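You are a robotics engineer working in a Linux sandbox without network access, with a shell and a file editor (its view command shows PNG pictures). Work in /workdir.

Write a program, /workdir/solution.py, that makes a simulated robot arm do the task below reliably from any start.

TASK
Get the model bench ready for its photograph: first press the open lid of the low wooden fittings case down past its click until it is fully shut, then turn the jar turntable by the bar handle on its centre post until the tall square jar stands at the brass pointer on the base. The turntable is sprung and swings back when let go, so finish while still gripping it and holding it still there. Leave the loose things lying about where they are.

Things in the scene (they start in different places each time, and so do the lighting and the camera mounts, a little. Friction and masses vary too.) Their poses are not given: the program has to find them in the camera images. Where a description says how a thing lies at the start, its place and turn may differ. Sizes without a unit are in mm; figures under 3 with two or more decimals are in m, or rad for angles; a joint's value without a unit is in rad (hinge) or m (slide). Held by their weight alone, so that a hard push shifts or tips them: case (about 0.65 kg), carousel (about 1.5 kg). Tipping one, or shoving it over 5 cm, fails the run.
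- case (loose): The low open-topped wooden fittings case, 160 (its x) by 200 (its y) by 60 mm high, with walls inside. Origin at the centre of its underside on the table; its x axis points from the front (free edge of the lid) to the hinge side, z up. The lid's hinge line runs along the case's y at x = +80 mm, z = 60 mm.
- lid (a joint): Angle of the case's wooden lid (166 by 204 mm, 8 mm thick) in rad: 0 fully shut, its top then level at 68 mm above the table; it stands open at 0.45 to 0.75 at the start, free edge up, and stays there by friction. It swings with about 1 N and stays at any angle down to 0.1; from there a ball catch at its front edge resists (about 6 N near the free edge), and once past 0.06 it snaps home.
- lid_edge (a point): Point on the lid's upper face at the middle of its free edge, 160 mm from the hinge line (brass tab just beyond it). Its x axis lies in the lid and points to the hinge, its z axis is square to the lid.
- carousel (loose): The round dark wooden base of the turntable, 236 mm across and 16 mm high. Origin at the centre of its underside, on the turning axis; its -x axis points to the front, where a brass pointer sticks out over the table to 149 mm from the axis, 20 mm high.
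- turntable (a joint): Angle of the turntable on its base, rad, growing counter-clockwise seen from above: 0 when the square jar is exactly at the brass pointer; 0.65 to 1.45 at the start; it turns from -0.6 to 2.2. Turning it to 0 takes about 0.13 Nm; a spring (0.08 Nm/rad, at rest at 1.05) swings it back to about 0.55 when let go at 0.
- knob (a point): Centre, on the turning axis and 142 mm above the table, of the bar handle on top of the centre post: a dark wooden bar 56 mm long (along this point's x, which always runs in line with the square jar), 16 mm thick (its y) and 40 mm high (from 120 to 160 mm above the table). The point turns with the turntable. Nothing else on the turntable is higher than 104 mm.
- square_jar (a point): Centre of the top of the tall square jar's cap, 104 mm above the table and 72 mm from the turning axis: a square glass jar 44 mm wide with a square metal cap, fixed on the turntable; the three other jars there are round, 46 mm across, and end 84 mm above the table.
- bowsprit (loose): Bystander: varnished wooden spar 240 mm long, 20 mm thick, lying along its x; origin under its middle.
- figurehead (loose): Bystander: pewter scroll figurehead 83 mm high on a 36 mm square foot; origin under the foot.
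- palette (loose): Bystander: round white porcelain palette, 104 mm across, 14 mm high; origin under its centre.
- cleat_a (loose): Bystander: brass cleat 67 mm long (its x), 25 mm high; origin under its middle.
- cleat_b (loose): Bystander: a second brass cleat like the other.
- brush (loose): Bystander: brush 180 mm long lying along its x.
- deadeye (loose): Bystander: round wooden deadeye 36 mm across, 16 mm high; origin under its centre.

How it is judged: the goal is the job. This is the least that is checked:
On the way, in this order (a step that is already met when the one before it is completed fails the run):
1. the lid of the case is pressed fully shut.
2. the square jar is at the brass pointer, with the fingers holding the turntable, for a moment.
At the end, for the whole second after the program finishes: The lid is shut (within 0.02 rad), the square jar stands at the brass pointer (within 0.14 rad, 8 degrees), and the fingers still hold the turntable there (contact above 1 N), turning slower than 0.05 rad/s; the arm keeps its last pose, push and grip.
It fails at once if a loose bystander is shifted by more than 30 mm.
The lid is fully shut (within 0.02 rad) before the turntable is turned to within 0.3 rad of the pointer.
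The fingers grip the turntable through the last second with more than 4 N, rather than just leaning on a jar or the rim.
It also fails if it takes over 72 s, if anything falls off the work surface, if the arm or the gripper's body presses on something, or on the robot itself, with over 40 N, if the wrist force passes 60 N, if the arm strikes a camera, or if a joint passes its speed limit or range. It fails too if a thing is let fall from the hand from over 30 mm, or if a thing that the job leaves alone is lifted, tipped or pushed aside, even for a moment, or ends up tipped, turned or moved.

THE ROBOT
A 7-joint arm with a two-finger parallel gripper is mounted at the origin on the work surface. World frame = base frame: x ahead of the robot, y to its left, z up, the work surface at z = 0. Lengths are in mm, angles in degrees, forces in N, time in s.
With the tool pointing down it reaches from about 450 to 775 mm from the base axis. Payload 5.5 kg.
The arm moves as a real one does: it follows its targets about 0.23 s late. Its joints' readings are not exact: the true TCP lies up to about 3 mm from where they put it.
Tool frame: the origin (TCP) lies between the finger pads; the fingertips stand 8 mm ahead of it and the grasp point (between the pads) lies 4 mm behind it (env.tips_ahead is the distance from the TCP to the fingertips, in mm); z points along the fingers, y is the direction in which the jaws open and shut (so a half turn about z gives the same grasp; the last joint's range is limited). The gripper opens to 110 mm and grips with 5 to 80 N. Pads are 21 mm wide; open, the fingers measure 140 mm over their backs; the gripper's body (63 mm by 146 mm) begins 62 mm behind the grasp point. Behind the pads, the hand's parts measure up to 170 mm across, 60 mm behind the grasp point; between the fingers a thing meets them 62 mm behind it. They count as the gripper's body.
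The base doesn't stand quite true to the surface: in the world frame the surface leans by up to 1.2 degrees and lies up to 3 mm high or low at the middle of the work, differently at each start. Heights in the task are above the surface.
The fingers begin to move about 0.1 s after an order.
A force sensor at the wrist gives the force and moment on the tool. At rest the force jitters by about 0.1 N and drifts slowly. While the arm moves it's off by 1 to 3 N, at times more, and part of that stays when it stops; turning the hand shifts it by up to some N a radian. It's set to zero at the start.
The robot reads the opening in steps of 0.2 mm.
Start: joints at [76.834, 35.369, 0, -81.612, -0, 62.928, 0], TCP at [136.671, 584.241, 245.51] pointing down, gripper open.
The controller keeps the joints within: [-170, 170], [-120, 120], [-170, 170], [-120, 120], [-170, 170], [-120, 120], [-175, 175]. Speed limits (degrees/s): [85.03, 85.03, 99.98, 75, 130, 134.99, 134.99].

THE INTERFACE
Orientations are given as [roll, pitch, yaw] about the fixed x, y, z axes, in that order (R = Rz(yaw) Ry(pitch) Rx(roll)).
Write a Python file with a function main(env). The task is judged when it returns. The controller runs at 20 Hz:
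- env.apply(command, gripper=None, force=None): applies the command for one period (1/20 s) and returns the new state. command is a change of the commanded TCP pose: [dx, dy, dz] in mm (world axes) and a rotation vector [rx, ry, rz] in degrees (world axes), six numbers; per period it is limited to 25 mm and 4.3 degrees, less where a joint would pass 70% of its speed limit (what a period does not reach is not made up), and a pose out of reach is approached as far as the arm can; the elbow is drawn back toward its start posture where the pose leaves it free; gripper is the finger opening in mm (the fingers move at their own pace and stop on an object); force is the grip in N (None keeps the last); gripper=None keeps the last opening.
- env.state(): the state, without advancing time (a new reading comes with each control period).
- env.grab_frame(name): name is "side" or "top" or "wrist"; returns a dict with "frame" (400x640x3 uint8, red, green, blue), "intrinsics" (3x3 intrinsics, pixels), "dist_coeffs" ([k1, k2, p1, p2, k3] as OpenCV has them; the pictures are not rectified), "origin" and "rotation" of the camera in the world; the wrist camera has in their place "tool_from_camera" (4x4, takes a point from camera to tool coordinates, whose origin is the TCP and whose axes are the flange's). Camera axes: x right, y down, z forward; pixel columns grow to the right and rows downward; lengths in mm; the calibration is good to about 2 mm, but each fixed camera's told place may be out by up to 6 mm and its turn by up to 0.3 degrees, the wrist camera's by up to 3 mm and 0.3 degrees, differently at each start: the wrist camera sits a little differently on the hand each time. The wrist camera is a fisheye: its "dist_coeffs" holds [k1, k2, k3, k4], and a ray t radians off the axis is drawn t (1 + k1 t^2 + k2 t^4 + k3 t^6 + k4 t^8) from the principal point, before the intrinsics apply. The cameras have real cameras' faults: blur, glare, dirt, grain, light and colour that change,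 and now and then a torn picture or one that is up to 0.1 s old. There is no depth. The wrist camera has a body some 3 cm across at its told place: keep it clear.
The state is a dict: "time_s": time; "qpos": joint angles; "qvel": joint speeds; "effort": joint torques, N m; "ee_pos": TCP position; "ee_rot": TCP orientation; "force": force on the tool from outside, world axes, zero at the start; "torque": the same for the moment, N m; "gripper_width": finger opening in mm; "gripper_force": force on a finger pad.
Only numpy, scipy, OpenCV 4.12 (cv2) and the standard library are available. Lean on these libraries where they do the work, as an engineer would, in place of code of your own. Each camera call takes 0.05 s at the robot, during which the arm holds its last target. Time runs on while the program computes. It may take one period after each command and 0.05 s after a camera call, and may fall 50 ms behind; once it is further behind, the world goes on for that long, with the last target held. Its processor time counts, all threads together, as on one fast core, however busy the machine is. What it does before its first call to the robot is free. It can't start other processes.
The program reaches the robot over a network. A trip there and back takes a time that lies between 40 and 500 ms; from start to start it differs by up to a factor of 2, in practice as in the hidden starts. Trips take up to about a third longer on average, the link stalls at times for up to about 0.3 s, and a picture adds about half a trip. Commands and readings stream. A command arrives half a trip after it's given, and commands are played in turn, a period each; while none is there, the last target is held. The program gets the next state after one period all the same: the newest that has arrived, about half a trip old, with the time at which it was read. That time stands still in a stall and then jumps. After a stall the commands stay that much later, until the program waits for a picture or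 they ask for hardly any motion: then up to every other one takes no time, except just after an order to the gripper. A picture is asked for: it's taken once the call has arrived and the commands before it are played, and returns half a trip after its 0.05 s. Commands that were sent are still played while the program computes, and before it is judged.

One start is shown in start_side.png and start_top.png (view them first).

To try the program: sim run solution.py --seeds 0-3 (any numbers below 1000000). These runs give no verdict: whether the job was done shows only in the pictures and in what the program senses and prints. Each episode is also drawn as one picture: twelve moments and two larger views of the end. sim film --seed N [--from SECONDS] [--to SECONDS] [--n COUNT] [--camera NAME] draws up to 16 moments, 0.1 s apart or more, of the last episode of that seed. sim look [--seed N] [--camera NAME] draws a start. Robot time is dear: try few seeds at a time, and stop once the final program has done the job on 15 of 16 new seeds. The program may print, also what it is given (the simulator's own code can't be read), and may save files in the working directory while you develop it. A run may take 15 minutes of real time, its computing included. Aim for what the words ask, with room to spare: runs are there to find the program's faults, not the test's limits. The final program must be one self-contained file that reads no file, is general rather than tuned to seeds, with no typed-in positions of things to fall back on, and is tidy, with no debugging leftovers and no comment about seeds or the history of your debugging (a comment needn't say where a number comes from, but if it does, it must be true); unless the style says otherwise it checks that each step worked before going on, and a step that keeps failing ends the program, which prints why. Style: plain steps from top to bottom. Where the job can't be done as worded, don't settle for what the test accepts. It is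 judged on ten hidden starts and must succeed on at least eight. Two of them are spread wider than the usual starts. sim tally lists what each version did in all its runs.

View /workdir/start_side.png

View /workdir/start_top.png

```bash
cd /workdir; ls -la; sim --help; sim run --help; sim look --help; sim film --help; nproc; python3 -c "import cv2,scipy,numpy;print(cv2.__version__,scipy.__version__,numpy.__version__)"
```

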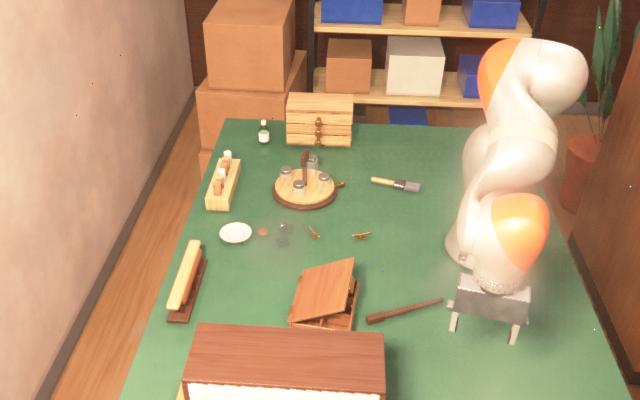

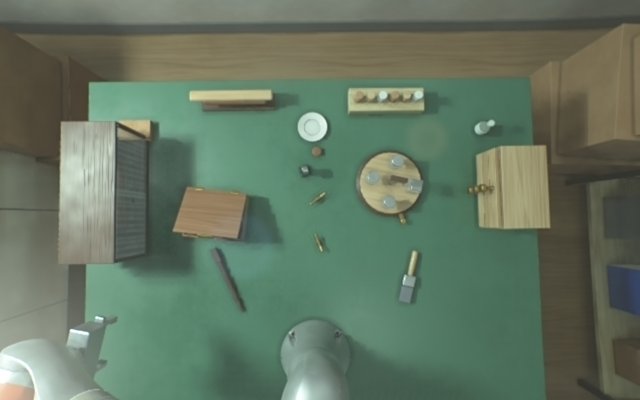

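```text
total 568
drwxr-xr-x  3 agent agent   4096 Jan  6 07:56 .
drwxr-xr-x 23 root  root    4096 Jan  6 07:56 ..
drwxr-xr-x  2 agent agent   4096 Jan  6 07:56 pics
-rw-r--r--  1 agent agent 327696 Jan  1  1970 start_side.png
-rw-r--r--  1 agent agent 234853 Jan  1  1970 start_top.png
usage: sim [-h] {run,look,film,tally} ...

positional arguments:
  {run,look,film,tally}

options:
  -h, --help            show this help message and exit
usage: sim run [-h] [--seeds SEEDS] [--film] program

positional arguments:
  program

options:
  -h, --help     show this help message and exit
  --seeds SEEDS
  --film
usage: sim look [-h] [--seed SEED] [--camera CAMERA]

options:
  -h, --help       show this help message and exit
  --seed SEED
  --camera CAMERA
usage: sim film [-h] [--seed SEED] [--from START] [--to STOP] [--n N]
                [--camera CAMERA]

options:
  -h, --help       show this help message and exit
  --seed SEED
  --from START
  --to STOP
  --n N
  --camera CAMERA
4
4.12.0 1.16.1 2.3.5
```

```bash
cd /workdir; for s in 1 2 3; do sim look --seed $s; done; sim look --seed 1 --camera wrist; ls pics; sim tally
```

```text
picture: /workdir/pics/look_1.png
picture: /workdir/pics/look_2.png
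picture: /workdir/pics/look_3.png
picture: /workdir/pics/look_4.png
look_1.png
look_2.png
look_3.png
look_4.png
no runs yet
```

View /workdir/pics/look_1.png

View /workdir/pics/look_2.png

View /workdir/pics/look_3.png

View /workdir/pics/look_4.png

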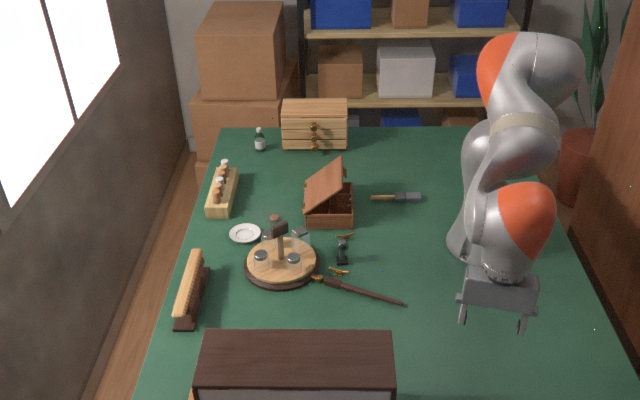

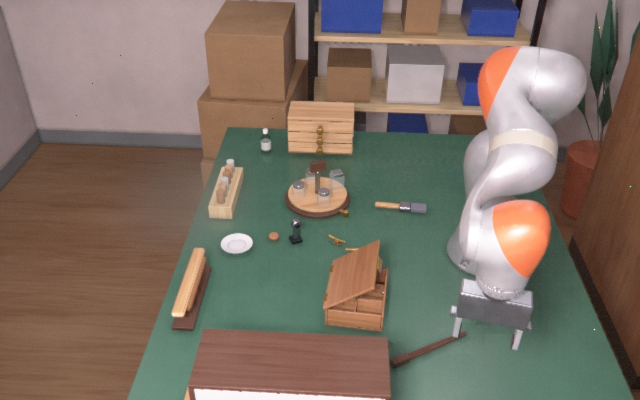

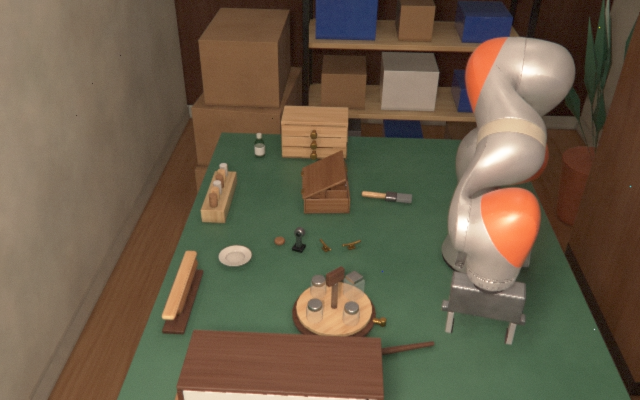

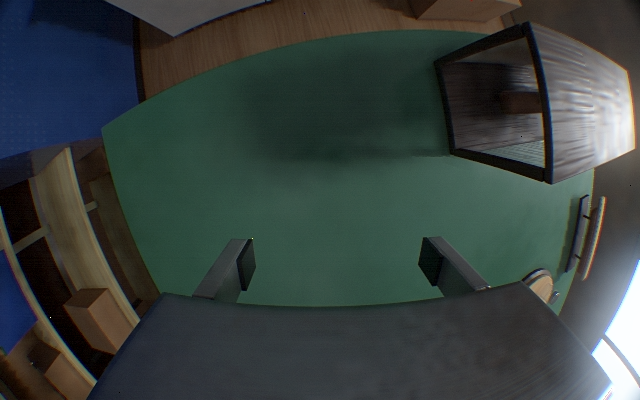

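```bash
cd /workdir; mkdir -p data; cat > cap.py <<'E'
import pickle, time, os, numpy as np
def main(env):
    d={'state':env.state()}
    for n in ('top','side','wrist'):
        d[n]=[env.grab_frame(n) for _ in range(2)]
    print(env.state(), env.tips_ahead)
    for n in ('top','side','wrist'):
        print(n,{k:np.round(v,3).tolist() for k,v in d[n][0].items() if k!='frame'})
    pickle.dump(d,open('/workdir/data/cap_%d.pkl'%time.time_ns(),'wb'))
E
sim run cap.py --seeds 0-1; ls data
```

```text
seed 0: ran (2.72 s)
  peaks (forces smoothed over 0.04 s; joint_speed as a share of its limit): {'wrist_N': 0.03, 'joint_speed': 0.0}
  printed:
    {'time_s': 1.3583, 'qpos': array([ 7.68343125e+01,  3.53669421e+01,  1.08761808e-04, -8.16132780e+01,
            7.84049133e-04,  6.29278324e+01,  1.16570041e-03]), 'qvel': array([-0.00680238,  0.07866335,  0.27230351,  0.00971715, -0.0146495 ,
           -0.05514971, -0.21846481]), 'effort': array([-1.88572867e-01, -6.03753419e+01, -6.27076539e-01,  2.45350006e+01,
           -6.79778063e-01,  4.69077569e-02, -2.59604496e-03]), 'ee_pos': array([136.65818099, 584.23800756, 245.52119718]), 'ee_rot': array([ 1.79999236e+02,  9.19475321e-02, -1.03167121e+02]), 'force': array([-0.03841015, -0.02677721, -0.08061169]), 'torque': array([ 0.0021865 , -0.00133865,  0.00343189]), 'gripper_force': 0.0, 'gripper_width': 110.432} 8.0
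    top {'intrinsics': [[363.356, 0.0, 319.5], [0.0, 363.356, 199.5], [0.0, 0.0, 1.0]], 'dist_coeffs': [-0.05, 0.06, 0.0, 0.0, 0.0], 'origin': [471.266, -25.768, 1263.744], 'rotation': [-176.477, 0.51, -90.422]}
    side {'intrinsics': [[605.8, 0.0, 314.7], [0.0, 605.8, 211.4], [0.0, 0.0, 1.0]], 'dist_coeffs': [0.008, 0.0, 0.0, 0.0, 0.0], 'origin': [476.412, 1500.122, 1228.557], 'rotation': [-126.167, -0.972, -176.86]}
    wrist {'intrinsics': [[247.14, 0.0, 317.42], [0.0, 247.244, 201.988], [0.0, 0.0, 1.0]], 'dist_coeffs': [-0.022, 0.002, -0.001, -0.0], 'tool_from_camera': [[-0.0, 0.956, 0.293, -75.849], [-1.0, 0.0, -0.001, 17.068], [-0.001, -0.293, 0.956, -130.031], [0.0, 0.0, 0.0, 1.0]]}
seed 1: ran (2.72 s)
  peaks (forces smoothed over 0.04 s; joint_speed as a share of its limit): {'wrist_N': 0.03, 'joint_speed': 0.0}
  printed:
    {'time_s': 1.3583, 'qpos': array([ 7.68339575e+01,  3.53701259e+01,  2.14188833e-03, -8.16125615e+01,
            6.64426425e-04,  6.29280294e+01,  2.93553381e-04]), 'qvel': array([ 0.19696024,  0.16403144,  0.07051765, -0.31119037,  0.02257061,
            0.01799442,  0.00053005]), 'effort': array([-9.75608063e-01, -5.98246926e+01, -9.95591579e-01,  2.47625820e+01,
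           -6.95100408e-01, -7.81221302e-03,  1.80630984e-02]), 'ee_pos': array([136.64274053, 584.23998115, 245.49231858]), 'ee_rot': array([ 1.79998168e+02,  8.92832752e-02, -1.03164894e+02]), 'force': array([-0.02888713,  0.01777543, -0.09489155]), 'torque': array([ 0.00239132,  0.00439816, -0.00178065]), 'gripper_force': 0.0, 'gripper_width': 110.432} 8.0
    top {'intrinsics': [[363.356, 0.0, 319.5], [0.0, 363.356, 199.5], [0.0, 0.0, 1.0]], 'dist_coeffs': [-0.05, 0.06, 0.0, 0.0, 0.0], 'origin': [474.576, 0.28, 1283.299], 'rotation': [-176.829, 0.039, -91.156]}
    side {'intrinsics': [[605.8, 0.0, 314.7], [0.0, 605.8, 211.4], [0.0, 0.0, 1.0]], 'dist_coeffs': [0.008, 0.0, 0.0, 0.0, 0.0], 'origin': [495.813, 1529.375, 1222.446], 'rotation': [-125.694, 0.057, -178.439]}
    wrist {'intrinsics': [[247.14, 0.0, 317.42], [0.0, 247.244, 201.988], [0.0, 0.0, 1.0]], 'dist_coeffs': [-0.022, 0.002, -0.001, -0.0], 'tool_from_camera': [[-0.0, 0.956, 0.293, -75.849], [-1.0, 0.0, -0.001, 17.066], [-0.001, -0.293, 0.956, -130.035], [0.0, 0.0, 0.0, 1.0]]}
2 run
cap_1799222406150699061.pkl
cap_1799222407160331221.pkl
```

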